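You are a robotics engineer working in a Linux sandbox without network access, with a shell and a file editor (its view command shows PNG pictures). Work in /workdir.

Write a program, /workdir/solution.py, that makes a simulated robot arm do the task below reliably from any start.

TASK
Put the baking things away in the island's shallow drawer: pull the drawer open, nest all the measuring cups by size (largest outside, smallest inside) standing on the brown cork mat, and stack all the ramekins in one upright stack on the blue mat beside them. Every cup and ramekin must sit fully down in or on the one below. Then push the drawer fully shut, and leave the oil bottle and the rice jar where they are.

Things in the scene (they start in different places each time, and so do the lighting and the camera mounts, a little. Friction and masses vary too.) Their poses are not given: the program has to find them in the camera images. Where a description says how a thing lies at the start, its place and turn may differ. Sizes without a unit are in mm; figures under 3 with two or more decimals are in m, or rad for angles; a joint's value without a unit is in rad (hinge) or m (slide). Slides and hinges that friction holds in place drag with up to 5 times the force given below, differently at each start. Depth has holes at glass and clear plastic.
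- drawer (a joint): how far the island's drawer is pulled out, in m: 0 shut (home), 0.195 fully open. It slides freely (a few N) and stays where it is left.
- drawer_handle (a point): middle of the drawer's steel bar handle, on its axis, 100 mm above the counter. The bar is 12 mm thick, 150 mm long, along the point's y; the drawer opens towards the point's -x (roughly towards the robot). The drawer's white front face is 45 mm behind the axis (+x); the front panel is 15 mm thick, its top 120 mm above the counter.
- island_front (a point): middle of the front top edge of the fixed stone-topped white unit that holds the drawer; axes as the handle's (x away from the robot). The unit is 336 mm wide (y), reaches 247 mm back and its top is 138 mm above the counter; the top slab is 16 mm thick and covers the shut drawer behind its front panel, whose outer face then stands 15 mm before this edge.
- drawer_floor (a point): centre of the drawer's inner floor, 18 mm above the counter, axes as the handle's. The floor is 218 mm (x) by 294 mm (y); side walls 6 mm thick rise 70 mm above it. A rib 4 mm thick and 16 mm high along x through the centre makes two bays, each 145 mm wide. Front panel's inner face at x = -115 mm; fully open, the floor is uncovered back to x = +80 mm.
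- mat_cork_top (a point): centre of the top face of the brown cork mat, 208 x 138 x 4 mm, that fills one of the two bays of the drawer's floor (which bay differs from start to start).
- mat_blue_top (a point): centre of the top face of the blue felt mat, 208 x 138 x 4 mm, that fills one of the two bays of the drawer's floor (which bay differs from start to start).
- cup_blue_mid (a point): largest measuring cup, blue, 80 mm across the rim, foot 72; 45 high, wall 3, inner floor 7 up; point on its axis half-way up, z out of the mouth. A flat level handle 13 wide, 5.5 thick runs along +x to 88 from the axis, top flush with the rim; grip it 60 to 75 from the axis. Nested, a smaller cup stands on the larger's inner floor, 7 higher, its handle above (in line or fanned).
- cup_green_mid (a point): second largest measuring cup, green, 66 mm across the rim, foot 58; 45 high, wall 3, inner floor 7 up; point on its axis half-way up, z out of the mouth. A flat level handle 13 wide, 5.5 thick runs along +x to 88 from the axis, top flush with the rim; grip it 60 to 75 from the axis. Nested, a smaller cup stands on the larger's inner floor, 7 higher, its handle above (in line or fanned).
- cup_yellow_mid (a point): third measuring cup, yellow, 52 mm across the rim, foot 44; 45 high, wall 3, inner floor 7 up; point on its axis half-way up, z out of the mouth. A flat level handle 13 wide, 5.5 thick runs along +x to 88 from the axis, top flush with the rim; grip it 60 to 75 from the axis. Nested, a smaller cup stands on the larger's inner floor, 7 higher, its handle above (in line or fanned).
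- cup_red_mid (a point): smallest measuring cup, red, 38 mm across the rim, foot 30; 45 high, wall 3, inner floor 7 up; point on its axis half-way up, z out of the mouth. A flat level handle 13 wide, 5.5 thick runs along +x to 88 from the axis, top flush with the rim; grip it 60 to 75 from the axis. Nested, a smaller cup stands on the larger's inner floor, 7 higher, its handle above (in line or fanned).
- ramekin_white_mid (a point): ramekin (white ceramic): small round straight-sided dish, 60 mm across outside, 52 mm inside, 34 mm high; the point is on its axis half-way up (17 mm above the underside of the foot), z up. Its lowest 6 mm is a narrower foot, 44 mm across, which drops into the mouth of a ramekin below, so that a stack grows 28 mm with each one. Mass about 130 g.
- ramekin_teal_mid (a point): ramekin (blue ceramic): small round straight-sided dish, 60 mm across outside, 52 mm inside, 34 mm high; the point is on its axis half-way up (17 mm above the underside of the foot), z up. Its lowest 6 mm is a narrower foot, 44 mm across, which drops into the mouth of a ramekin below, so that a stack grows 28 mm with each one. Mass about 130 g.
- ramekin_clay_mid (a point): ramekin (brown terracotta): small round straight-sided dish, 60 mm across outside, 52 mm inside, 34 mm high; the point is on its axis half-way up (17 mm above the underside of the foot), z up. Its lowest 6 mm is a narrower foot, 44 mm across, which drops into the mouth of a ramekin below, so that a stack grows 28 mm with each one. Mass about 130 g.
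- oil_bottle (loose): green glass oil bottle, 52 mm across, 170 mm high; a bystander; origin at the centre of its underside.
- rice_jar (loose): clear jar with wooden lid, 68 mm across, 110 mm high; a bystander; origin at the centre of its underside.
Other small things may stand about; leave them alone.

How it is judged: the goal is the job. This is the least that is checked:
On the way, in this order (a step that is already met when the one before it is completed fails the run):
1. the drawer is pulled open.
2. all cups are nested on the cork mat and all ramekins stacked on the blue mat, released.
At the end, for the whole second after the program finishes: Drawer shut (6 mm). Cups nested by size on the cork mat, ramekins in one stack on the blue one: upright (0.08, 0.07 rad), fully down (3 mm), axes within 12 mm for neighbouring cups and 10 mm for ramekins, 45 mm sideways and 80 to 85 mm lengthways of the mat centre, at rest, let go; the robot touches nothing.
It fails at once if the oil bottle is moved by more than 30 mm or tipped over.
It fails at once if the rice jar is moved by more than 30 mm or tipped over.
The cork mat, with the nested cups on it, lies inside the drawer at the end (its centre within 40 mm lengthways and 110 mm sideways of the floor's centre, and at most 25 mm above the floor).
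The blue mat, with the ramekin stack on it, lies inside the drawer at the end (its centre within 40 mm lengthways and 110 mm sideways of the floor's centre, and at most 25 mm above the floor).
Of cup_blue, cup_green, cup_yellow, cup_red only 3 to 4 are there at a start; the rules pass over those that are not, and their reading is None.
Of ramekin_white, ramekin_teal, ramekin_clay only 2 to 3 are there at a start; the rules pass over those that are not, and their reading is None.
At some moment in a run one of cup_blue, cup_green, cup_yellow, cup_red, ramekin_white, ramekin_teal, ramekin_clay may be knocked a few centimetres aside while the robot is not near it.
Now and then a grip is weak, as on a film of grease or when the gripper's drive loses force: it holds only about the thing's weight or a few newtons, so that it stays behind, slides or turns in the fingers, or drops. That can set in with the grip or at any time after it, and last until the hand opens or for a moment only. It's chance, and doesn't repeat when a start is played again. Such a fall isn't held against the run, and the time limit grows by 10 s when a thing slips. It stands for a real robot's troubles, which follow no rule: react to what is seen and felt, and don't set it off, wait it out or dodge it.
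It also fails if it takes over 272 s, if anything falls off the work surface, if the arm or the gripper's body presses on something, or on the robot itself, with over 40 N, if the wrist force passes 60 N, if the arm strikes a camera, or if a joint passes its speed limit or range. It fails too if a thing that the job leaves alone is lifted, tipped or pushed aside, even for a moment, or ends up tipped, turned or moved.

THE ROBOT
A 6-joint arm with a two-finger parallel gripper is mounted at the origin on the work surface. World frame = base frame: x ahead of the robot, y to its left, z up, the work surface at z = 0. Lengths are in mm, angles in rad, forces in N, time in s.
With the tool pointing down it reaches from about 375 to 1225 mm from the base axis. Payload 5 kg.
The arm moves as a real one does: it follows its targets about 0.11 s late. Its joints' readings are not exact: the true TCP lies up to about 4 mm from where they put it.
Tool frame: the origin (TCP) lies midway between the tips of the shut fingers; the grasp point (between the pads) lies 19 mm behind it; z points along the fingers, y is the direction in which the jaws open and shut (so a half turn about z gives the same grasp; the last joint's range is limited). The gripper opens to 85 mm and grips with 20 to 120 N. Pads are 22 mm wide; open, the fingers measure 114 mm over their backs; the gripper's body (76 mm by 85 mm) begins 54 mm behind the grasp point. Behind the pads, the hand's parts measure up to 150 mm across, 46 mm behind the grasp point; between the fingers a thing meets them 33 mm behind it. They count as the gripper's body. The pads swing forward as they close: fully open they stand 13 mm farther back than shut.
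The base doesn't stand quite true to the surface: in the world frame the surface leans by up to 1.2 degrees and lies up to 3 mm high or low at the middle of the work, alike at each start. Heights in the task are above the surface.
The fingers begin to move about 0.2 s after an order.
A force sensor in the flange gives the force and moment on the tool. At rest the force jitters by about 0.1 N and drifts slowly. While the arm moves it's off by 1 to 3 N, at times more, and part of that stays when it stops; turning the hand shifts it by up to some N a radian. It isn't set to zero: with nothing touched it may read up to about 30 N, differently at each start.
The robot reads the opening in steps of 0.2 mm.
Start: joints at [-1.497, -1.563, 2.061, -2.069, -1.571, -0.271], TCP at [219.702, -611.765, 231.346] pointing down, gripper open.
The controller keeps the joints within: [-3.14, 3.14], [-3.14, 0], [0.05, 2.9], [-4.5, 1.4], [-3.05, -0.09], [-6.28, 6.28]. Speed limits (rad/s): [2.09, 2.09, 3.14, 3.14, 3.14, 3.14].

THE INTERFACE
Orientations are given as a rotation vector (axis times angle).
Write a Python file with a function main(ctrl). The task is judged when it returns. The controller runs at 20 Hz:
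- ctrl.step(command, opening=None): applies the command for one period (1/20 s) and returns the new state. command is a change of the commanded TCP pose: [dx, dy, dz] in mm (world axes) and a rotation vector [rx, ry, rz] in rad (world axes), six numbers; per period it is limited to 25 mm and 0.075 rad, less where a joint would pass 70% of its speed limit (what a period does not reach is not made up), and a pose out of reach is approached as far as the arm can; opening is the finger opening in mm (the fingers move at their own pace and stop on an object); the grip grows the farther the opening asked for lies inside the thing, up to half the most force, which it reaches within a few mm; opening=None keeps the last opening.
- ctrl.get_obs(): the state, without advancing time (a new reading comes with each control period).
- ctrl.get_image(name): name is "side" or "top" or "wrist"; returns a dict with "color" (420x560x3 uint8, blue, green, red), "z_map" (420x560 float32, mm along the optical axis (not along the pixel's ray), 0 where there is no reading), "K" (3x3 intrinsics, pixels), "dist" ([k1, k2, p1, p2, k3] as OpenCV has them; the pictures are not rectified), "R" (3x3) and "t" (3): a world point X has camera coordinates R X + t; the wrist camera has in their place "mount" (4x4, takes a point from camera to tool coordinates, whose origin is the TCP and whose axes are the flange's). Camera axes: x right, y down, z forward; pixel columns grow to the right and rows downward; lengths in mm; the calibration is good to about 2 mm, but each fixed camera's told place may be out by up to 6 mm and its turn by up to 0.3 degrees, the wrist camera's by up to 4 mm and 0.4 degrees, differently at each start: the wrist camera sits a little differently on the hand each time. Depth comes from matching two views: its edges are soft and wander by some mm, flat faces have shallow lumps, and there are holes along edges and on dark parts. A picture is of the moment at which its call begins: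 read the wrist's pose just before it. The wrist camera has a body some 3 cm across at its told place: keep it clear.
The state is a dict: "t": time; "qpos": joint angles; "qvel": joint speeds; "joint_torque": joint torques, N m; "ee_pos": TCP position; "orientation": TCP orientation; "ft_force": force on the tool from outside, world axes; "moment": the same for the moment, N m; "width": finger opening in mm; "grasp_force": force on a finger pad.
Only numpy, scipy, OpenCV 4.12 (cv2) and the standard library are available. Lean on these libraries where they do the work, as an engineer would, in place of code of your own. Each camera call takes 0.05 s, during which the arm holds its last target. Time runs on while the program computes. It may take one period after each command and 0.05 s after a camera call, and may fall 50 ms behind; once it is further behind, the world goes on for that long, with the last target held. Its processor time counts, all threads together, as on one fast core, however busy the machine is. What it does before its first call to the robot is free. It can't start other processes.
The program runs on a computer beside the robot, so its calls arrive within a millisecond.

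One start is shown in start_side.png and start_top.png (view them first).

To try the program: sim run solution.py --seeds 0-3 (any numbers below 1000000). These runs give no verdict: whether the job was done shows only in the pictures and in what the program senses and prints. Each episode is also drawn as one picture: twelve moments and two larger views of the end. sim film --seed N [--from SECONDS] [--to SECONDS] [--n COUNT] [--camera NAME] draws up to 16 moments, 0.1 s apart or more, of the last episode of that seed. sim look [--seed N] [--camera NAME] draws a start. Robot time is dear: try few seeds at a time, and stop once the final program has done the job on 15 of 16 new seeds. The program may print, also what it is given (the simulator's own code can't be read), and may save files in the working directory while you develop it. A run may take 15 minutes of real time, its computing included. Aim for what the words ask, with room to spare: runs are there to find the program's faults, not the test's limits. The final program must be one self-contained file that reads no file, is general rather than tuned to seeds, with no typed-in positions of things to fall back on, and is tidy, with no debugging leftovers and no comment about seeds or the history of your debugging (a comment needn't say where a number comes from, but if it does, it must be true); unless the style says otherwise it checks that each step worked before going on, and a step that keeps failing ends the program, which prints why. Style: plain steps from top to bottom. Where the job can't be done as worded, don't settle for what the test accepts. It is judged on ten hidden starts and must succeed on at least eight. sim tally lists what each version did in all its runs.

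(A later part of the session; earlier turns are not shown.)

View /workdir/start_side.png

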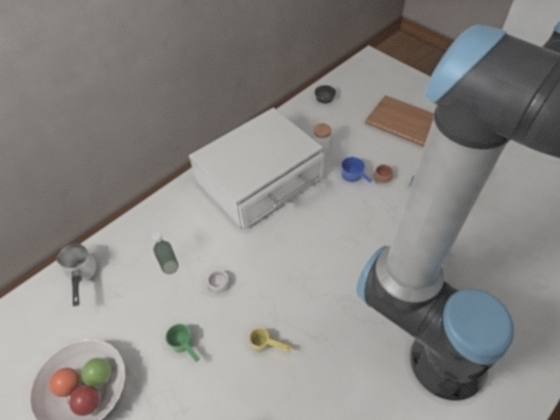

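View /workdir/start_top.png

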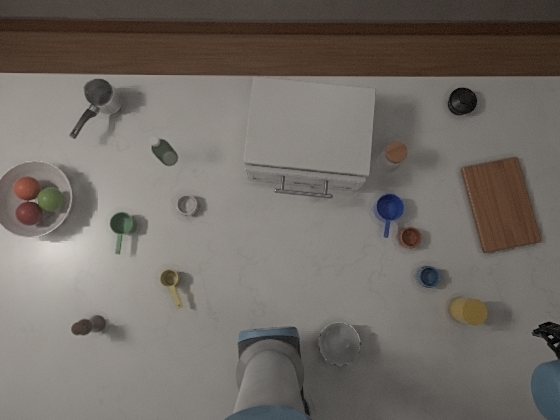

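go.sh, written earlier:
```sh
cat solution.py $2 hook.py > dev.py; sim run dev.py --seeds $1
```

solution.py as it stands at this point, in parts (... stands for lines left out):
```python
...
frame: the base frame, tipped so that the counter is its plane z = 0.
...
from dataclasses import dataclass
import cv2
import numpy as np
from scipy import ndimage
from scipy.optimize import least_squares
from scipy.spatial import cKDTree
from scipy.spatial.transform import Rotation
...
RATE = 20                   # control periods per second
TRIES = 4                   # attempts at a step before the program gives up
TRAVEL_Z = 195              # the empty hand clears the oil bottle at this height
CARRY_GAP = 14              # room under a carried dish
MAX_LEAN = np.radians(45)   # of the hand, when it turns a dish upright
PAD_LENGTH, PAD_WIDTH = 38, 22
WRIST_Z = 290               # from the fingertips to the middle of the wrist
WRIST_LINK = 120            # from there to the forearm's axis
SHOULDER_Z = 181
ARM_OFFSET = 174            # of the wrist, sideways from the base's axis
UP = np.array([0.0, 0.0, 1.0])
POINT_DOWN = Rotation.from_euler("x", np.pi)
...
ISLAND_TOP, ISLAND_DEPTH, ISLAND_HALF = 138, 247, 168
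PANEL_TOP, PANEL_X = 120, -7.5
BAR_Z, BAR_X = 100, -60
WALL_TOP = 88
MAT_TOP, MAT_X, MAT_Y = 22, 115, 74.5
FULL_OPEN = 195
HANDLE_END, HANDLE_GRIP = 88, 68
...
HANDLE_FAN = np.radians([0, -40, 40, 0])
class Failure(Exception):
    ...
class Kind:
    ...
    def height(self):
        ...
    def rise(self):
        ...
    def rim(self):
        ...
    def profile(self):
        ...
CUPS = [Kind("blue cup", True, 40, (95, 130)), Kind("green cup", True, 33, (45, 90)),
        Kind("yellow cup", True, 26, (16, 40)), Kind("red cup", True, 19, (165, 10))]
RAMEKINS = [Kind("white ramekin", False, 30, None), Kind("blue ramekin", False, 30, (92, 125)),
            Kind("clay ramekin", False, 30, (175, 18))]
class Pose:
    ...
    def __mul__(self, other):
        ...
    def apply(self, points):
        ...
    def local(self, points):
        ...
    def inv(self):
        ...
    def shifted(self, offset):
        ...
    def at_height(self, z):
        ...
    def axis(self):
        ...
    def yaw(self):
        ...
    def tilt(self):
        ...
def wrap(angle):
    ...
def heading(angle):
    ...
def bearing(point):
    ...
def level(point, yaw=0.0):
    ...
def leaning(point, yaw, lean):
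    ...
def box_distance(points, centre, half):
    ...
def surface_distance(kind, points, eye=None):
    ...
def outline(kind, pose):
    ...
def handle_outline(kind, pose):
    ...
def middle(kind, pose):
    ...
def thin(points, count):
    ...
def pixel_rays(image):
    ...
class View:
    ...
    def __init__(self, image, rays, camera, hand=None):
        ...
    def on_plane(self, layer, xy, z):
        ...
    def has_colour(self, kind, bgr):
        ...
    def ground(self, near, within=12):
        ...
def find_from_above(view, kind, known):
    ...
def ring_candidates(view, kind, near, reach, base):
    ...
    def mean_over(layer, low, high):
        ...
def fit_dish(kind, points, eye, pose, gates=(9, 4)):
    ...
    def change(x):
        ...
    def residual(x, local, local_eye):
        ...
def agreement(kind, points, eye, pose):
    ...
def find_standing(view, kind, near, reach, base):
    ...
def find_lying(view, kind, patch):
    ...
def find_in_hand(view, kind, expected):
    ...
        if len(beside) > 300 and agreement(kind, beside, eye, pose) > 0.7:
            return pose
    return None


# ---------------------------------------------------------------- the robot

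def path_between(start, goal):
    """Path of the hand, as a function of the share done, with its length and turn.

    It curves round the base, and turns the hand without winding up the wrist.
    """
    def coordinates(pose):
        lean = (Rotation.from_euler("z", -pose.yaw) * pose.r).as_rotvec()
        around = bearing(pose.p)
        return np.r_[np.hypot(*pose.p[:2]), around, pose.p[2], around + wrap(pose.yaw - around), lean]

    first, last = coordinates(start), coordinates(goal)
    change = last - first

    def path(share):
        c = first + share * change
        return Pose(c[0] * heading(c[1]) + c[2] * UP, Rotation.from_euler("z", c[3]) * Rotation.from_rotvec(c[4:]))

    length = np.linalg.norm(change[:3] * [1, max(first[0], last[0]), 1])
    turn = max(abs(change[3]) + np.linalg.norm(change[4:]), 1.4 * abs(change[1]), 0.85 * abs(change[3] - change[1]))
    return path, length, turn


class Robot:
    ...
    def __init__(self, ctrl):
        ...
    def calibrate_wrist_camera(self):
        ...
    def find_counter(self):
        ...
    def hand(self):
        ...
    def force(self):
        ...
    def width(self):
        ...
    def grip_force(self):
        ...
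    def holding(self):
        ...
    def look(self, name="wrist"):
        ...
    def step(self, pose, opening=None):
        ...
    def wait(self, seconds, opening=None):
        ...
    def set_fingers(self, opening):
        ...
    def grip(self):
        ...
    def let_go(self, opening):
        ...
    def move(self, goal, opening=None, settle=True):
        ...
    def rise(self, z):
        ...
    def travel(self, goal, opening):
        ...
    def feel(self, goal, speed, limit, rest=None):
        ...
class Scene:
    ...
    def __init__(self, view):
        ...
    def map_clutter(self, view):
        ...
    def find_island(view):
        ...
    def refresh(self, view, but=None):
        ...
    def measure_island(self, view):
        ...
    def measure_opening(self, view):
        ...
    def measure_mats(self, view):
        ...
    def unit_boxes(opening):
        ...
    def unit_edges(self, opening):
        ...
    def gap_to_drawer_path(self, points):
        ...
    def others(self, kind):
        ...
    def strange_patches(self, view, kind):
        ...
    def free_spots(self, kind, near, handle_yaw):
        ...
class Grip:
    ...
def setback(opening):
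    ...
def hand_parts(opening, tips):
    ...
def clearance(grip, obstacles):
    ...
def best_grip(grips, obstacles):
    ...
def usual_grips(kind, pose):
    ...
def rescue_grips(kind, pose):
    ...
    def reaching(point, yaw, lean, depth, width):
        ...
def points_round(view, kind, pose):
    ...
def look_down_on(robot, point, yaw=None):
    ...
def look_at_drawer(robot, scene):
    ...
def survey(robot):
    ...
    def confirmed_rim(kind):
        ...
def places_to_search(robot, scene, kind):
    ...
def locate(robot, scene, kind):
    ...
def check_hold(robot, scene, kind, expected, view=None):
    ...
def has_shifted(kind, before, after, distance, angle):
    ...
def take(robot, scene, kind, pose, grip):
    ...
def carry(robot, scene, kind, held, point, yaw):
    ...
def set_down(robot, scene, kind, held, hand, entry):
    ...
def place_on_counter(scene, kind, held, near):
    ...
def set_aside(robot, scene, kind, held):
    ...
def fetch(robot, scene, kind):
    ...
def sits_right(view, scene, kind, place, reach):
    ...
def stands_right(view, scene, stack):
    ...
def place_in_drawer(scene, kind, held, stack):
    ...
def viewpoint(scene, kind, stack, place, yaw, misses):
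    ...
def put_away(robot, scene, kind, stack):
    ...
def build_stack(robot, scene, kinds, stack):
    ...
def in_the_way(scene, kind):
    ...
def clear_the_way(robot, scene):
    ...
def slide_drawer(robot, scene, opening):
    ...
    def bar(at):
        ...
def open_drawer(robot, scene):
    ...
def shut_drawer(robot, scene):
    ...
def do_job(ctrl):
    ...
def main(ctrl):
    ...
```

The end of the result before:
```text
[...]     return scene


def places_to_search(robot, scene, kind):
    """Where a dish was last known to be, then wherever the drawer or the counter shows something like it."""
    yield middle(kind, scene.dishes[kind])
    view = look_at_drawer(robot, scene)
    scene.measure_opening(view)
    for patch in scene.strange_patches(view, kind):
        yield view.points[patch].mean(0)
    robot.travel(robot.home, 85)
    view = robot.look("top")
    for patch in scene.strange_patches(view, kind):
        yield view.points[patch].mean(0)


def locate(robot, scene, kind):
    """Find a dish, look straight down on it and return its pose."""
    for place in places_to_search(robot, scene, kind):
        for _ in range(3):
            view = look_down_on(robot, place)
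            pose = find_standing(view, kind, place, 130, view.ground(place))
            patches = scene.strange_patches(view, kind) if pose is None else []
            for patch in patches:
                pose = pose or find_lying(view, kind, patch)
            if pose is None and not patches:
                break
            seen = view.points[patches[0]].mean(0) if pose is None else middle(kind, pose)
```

```bash
cd /workdir && sim film --seed 315 --from 65.4 --to 68.4 --n 16 --camera wrist; sim film --seed 315 --from 65.4 --to 68.4 --n 6 --camera top; sed -n 20,84p solution.py; grep -n "def path_between" -A22 solution.py; cat go.sh
```

View /workdir/pics/part_20_315.png

```text
picture: /workdir/pics/part_20_315.png
picture: /workdir/pics/part_21_315.png
CARRY_GAP = 14              # room under a carried dish
MAX_LEAN = np.radians(45)   # of the hand, when it turns a dish upright
PAD_LENGTH, PAD_WIDTH = 38, 22
WRIST_Z = 290               # from the fingertips to the middle of the wrist
WRIST_LINK = 120            # from there to the forearm's axis
SHOULDER_Z = 181
ARM_OFFSET = 174            # of the wrist, sideways from the base's axis
UP = np.array([0.0, 0.0, 1.0])
POINT_DOWN = Rotation.from_euler("x", np.pi)

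# The drawer unit, measured from the middle of the island's front edge, drawer shut.
ISLAND_TOP, ISLAND_DEPTH, ISLAND_HALF = 138, 247, 168
PANEL_TOP, PANEL_X = 120, -7.5
BAR_Z, BAR_X = 100, -60
WALL_TOP = 88
MAT_TOP, MAT_X, MAT_Y = 22, 115, 74.5
FULL_OPEN = 195

HANDLE_END, HANDLE_GRIP = 88, 68
# Preferred turn of each nested cup's handle towards the rib: the fingers must miss the one below.
HANDLE_FAN = np.radians([0, -40, 40, 0])


class Failure(Exception):
    """A step that could not be done."""


@dataclass(frozen=True)
class Kind:
    name: str
    is_cup: bool
    radius: float           # outside, at the rim
    hue: tuple              # OpenCV hue range, or None for white

    @property
    def height(self):
        return 45 if self.is_cup else 34

    @property
    def rise(self):
        """How much higher it stands than the one below it."""
        return 7 if self.is_cup else 28

    @property
    def rim(self):
        """Radius of the middle of the rim."""
        return self.radius - (1.5 if self.is_cup else 2)

    @property
    def profile(self):
        """Cross-section as (radius, height) corners, from the inner floor round to the underside."""
        r = self.radius
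        if self.is_cup:
            return np.array([(0, 7), (r - 6.4, 7), (r - 3, 45), (r, 45), (r - 4, 0), (0, 0)], float)
        return np.array([(0, 10), (26, 10), (26, 34), (30, 34), (30, 6), (22, 6), (22, 0), (0, 0)], float)


CUPS = [Kind("blue cup", True, 40, (95, 130)), Kind("green cup", True, 33, (45, 90)),
        Kind("yellow cup", True, 26, (16, 40)), Kind("red cup", True, 19, (165, 10))]
RAMEKINS = [Kind("white ramekin", False, 30, None), Kind("blue ramekin", False, 30, (92, 125)),
            Kind("clay ramekin", False, 30, (175, 18))]


# ---------------------------------------------------------------- geometry

399:def path_between(start, goal):
400-    """Path of the hand, as a function of the share done, with its length and turn.
401-
402-    It curves round the base, and turns the hand without winding up the wrist.
403-    """
404-    def coordinates(pose):
405-        lean = (Rotation.from_euler("z", -pose.yaw) * pose.r).as_rotvec()
406-        around = bearing(pose.p)
407-        return np.r_[np.hypot(*pose.p[:2]), around, pose.p[2], around + wrap(pose.yaw - around), lean]
408-
409-    first, last = coordinates(start), coordinates(goal)
410-    change = last - first
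411-
412-    def path(share):
413-        c = first + share * change
414-        return Pose(c[0] * heading(c[1]) + c[2] * UP, Rotation.from_euler("z", c[3]) * Rotation.from_rotvec(c[4:]))
415-
416-    length = np.linalg.norm(change[:3] * [1, max(first[0], last[0]), 1])
417-    turn = max(abs(change[3]) + np.linalg.norm(change[4:]), 1.4 * abs(change[1]), 0.85 * abs(change[3] - change[1]))
418-    return path, length, turn
419-
420-
421-class Robot:
cat solution.py $2 hook.py > dev.py; sim run dev.py --seeds $1
```

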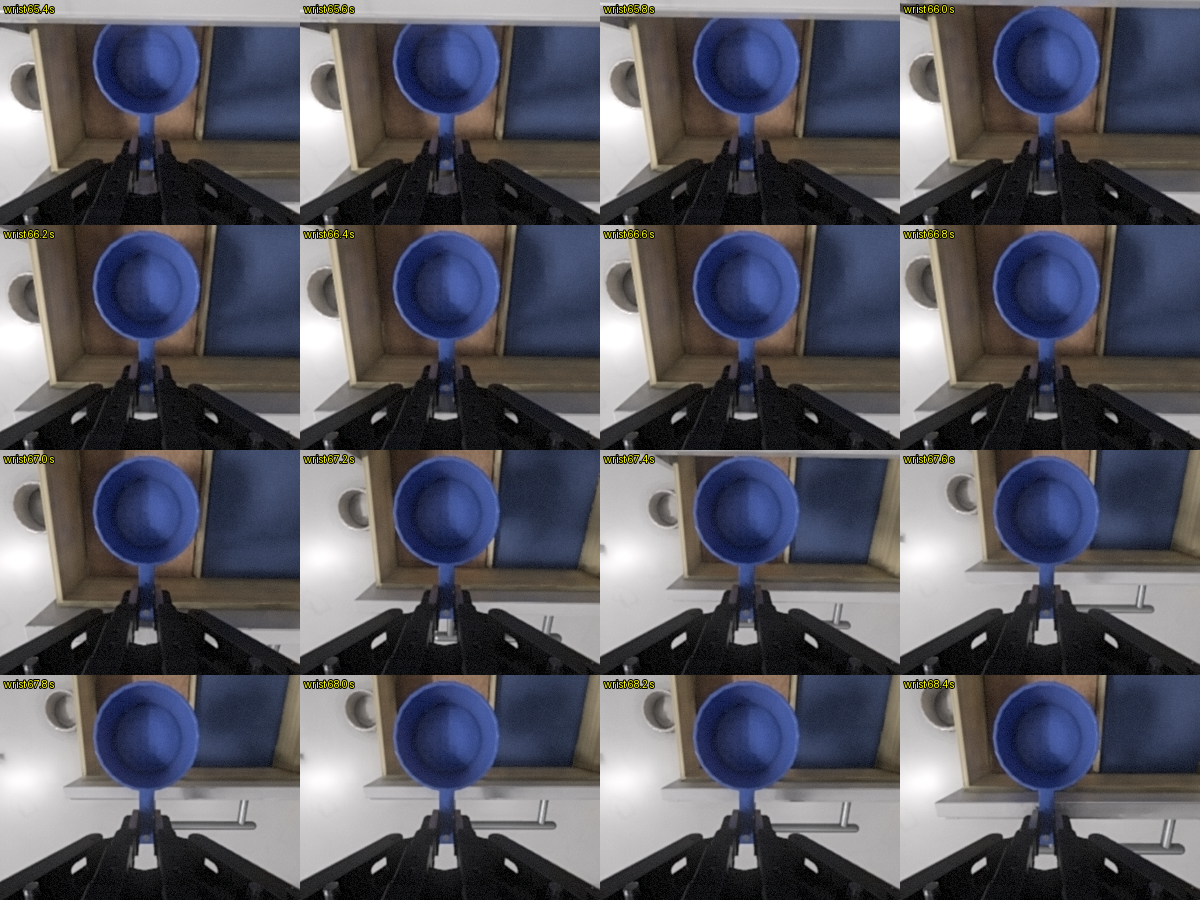

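```bash
cd /workdir && sim film --seed 315 --from 18 --to 63 --n 16 --camera side; sim film --seed 315 --from 28 --to 37 --n 16 --camera wrist
```

View /workdir/pics/part_22_315.png

View /workdir/pics/part_23_315.png

```text
picture: /workdir/pics/part_22_315.png
picture: /workdir/pics/part_23_315.png
```

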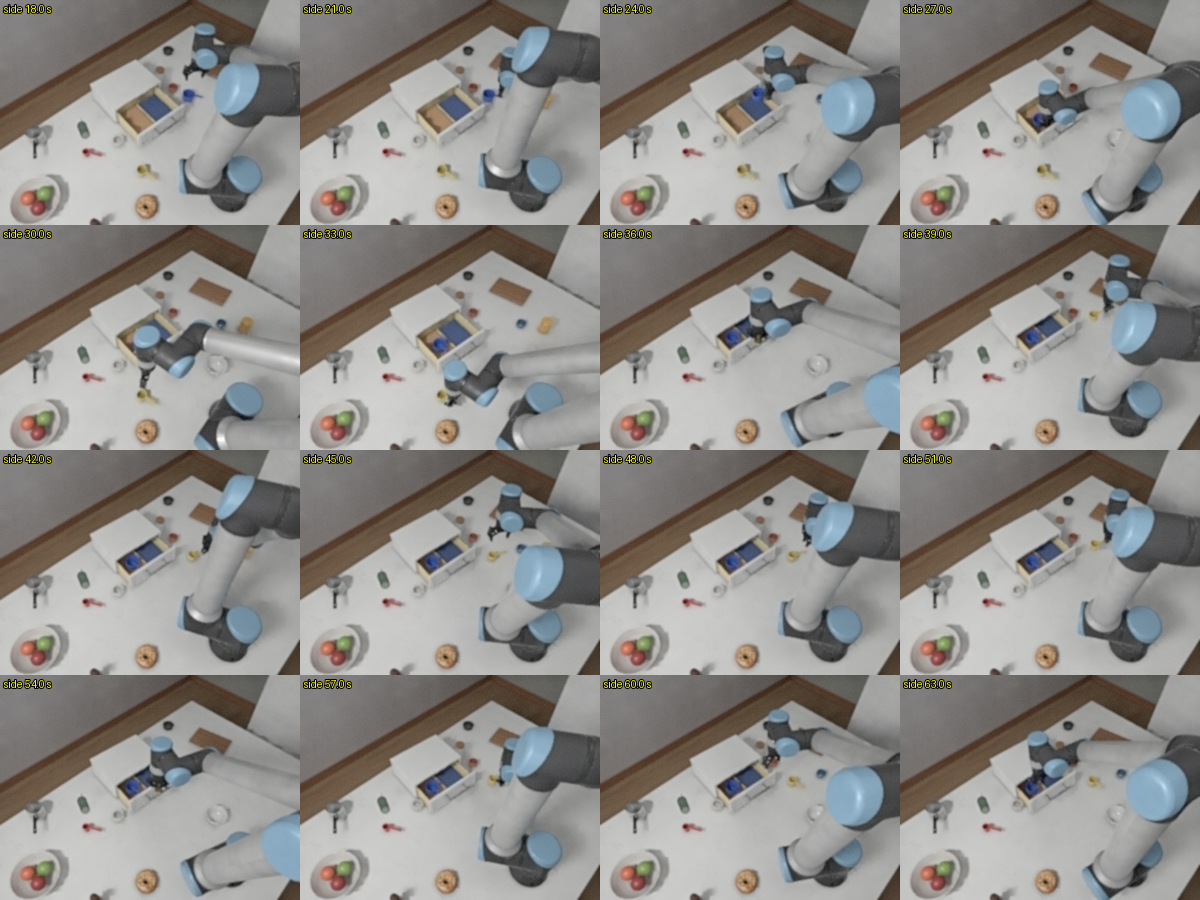

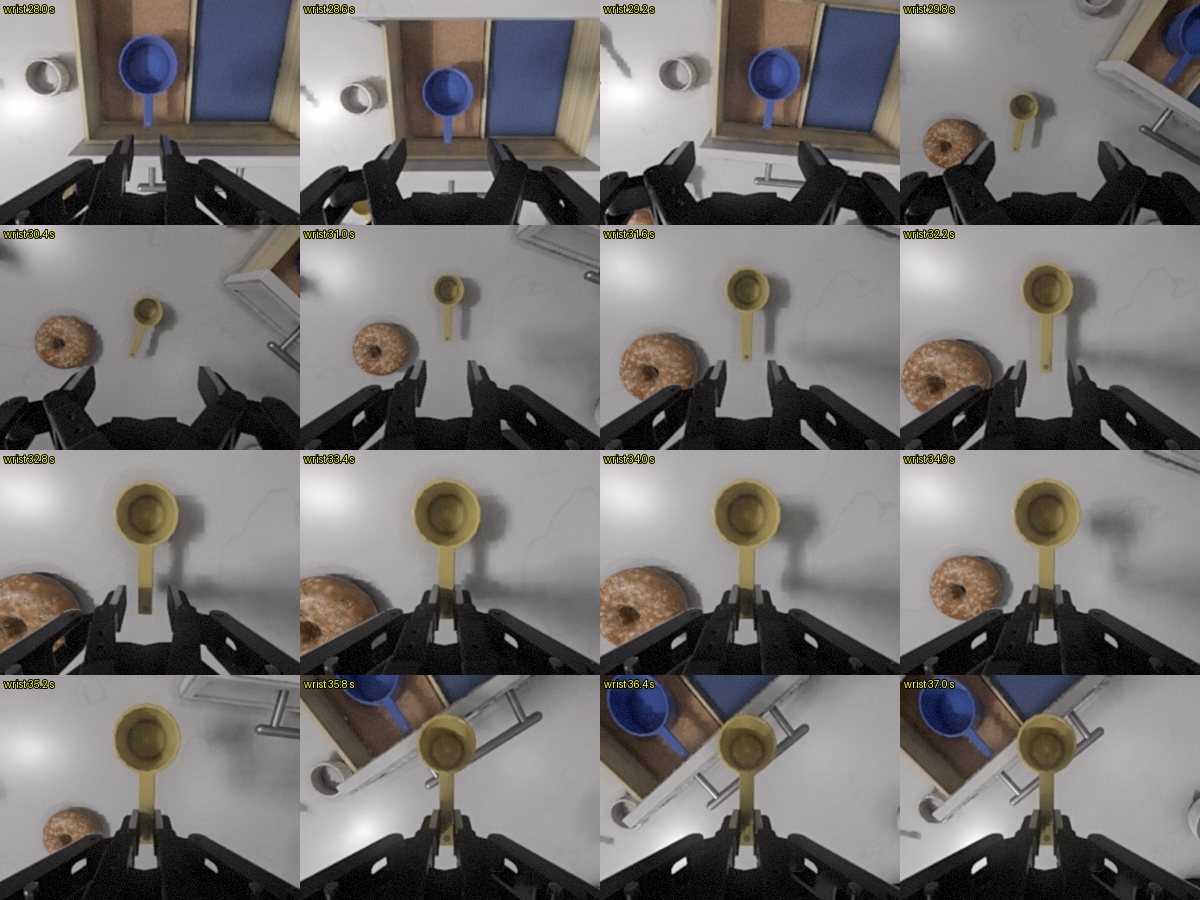

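```bash
cd /workdir && cat > chk.py <<'E'
import re,subprocess,cv2,numpy as np
txt=''.join(open(f'g{i}.txt').read() for i in (1,2,3,4))
A=[];B=[]
for s,T in re.findall(r'seed (\d+): ran \(([\d.]+) s',txt):
    t=float(T)-13.6
    o=subprocess.run(f'sim film --seed {s} --from {t:.1f} --to {t+.1:.1f} --n 1 --camera wrist',shell=True,capture_output=True,text=True).stdout
    im=cv2.imread(o.split()[-1]); print(s,T,im.shape)
    h,w=im.shape[:2]
    if w>h*1.5: im=im[:,:h*4//3]
    a=cv2.resize(im,(400,300));cv2.putText(a,s,(5,290),0,.8,(0,0,255),2);A.append(a)
    f=cv2.imread(re.search(rf'(/workdir/pics/film_\d+_{s}.png)',txt).group(1))
    b=cv2.resize(f[675:,600:],(480,360));cv2.putText(b,s,(5,350),0,.8,(0,0,255),2);B.append(b)
for L,n in((A,'pre.png'),(B,'end.png')):
    L+=[np.zeros_like(L[0])]*(16-len(L))
    cv2.imwrite(n,np.vstack([np.hstack(L[i:i+4]) for i in range(0,16,4)]))
E
python3 chk.py; sim tally | tail -4; md5sum solution.py
```

View /workdir/pre.png

View /workdir/end.png

```text
300 130.2 (450, 1200, 3)
301 119.51 (450, 1200, 3)
302 95.17 (450, 1200, 3)
303 129.29 (450, 1200, 3)
304 99.7 (450, 1200, 3)
305 112.09 (450, 1200, 3)
306 96.57 (450, 1200, 3)
307 100.05 (450, 1200, 3)
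308 141.81 (450, 1200, 3)
309 121.72 (450, 1200, 3)
310 138.7 (450, 1200, 3)
311 120.76 (450, 1200, 3)
312 112.13 (450, 1200, 3)
313 121.07 (450, 1200, 3)
314 98.22 (450, 1200, 3)
version 19, probe2.py: 3 runs, on seeds 121,123,125; peak wrist force 0 N, highest fall 0 mm, largest shift of a thing to be left alone 0 mm
version 20, solution.py: 18 runs, on seeds 121,125,200-215; peak wrist force 20 N, highest fall 2 mm, largest shift of a thing to be left alone 0 mm
version 21, dev.py: 1 runs, on seeds 210; peak wrist force 14 N, highest fall 0 mm, largest shift of a thing to be left alone 0 mm
version 22, solution.py as it stands: 17 runs, on seeds 210,300-315; peak wrist force 71 N, highest fall 12 mm, largest shift of a thing to be left alone 0 mm
d15984d9621f4364da36519105dc75d1  solution.py
```

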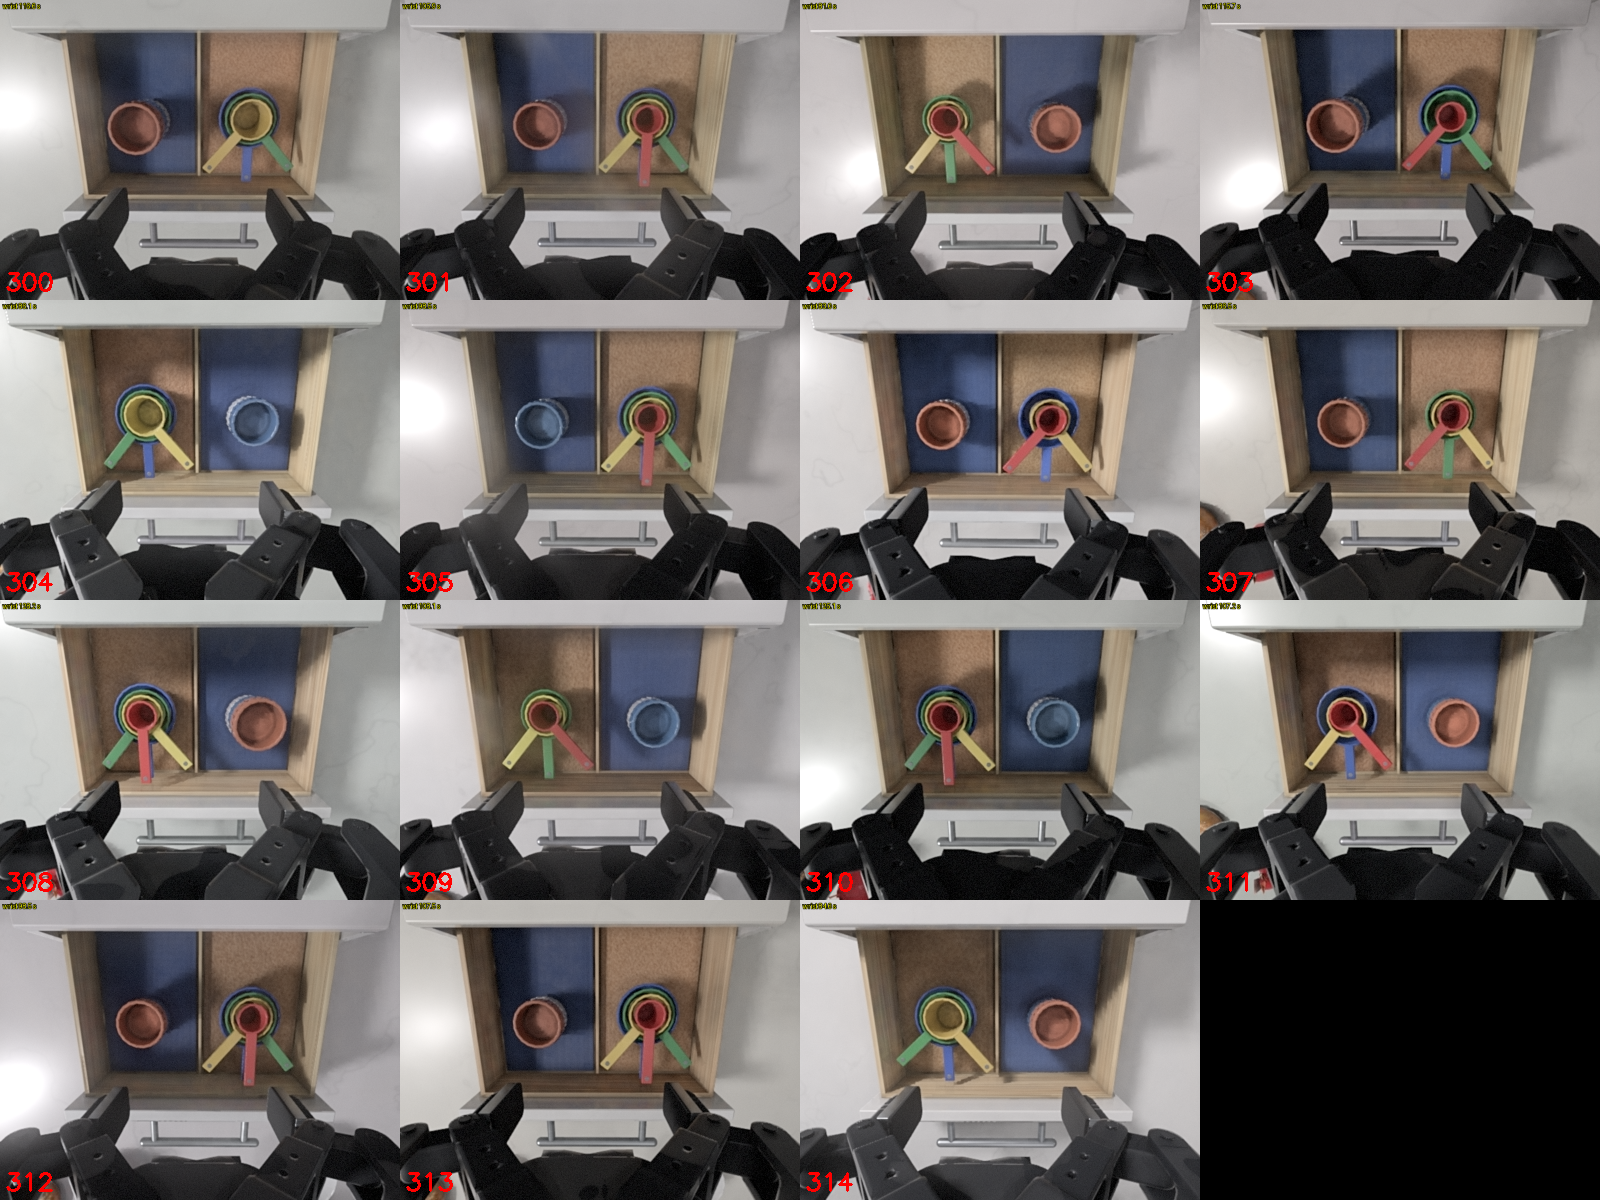

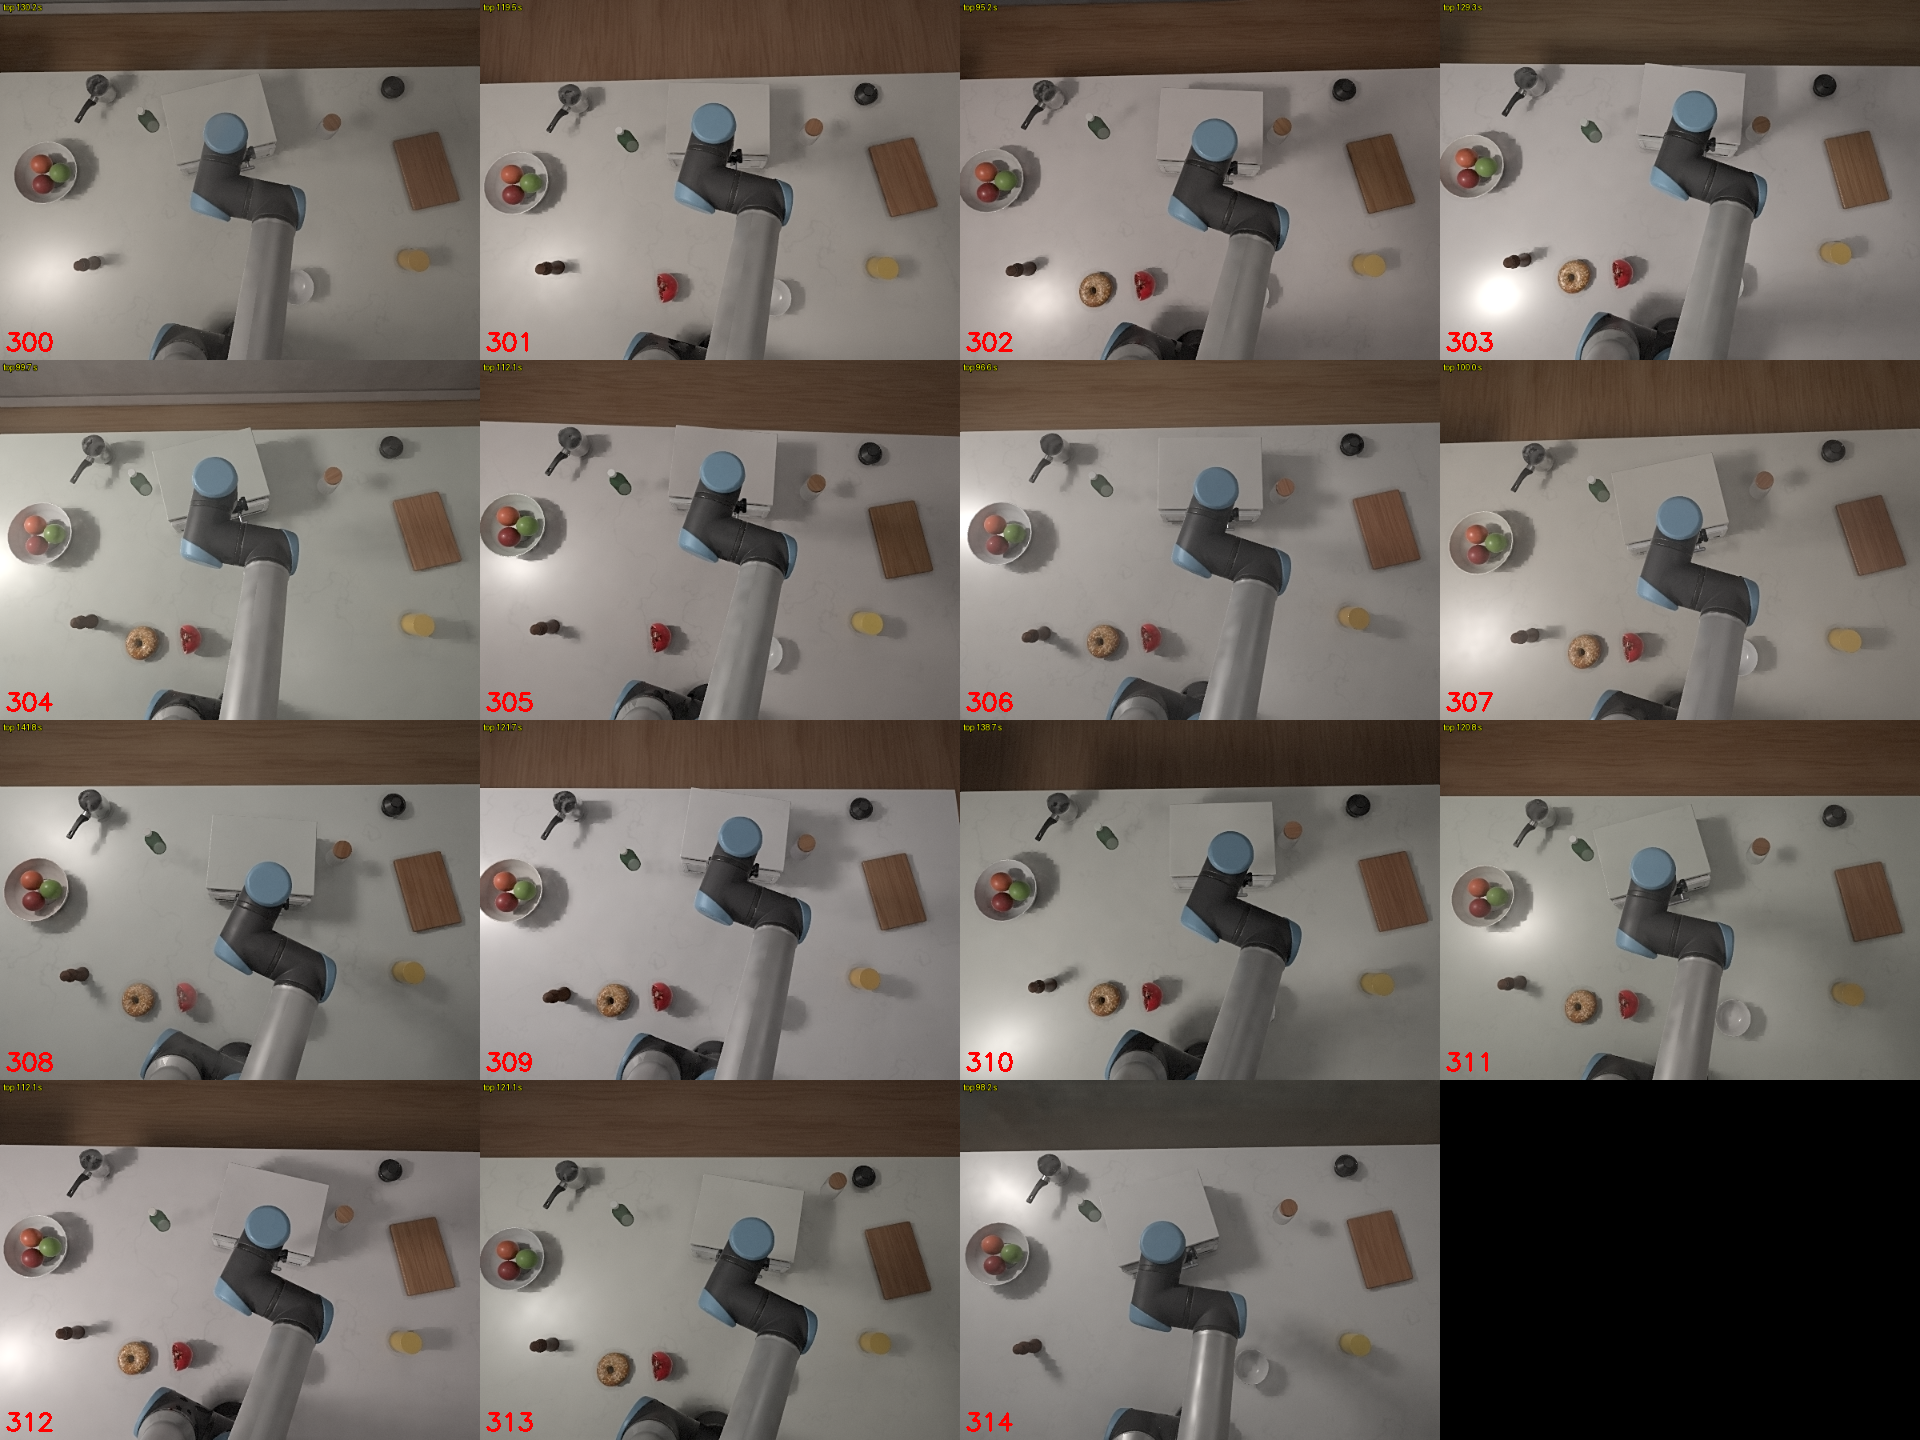

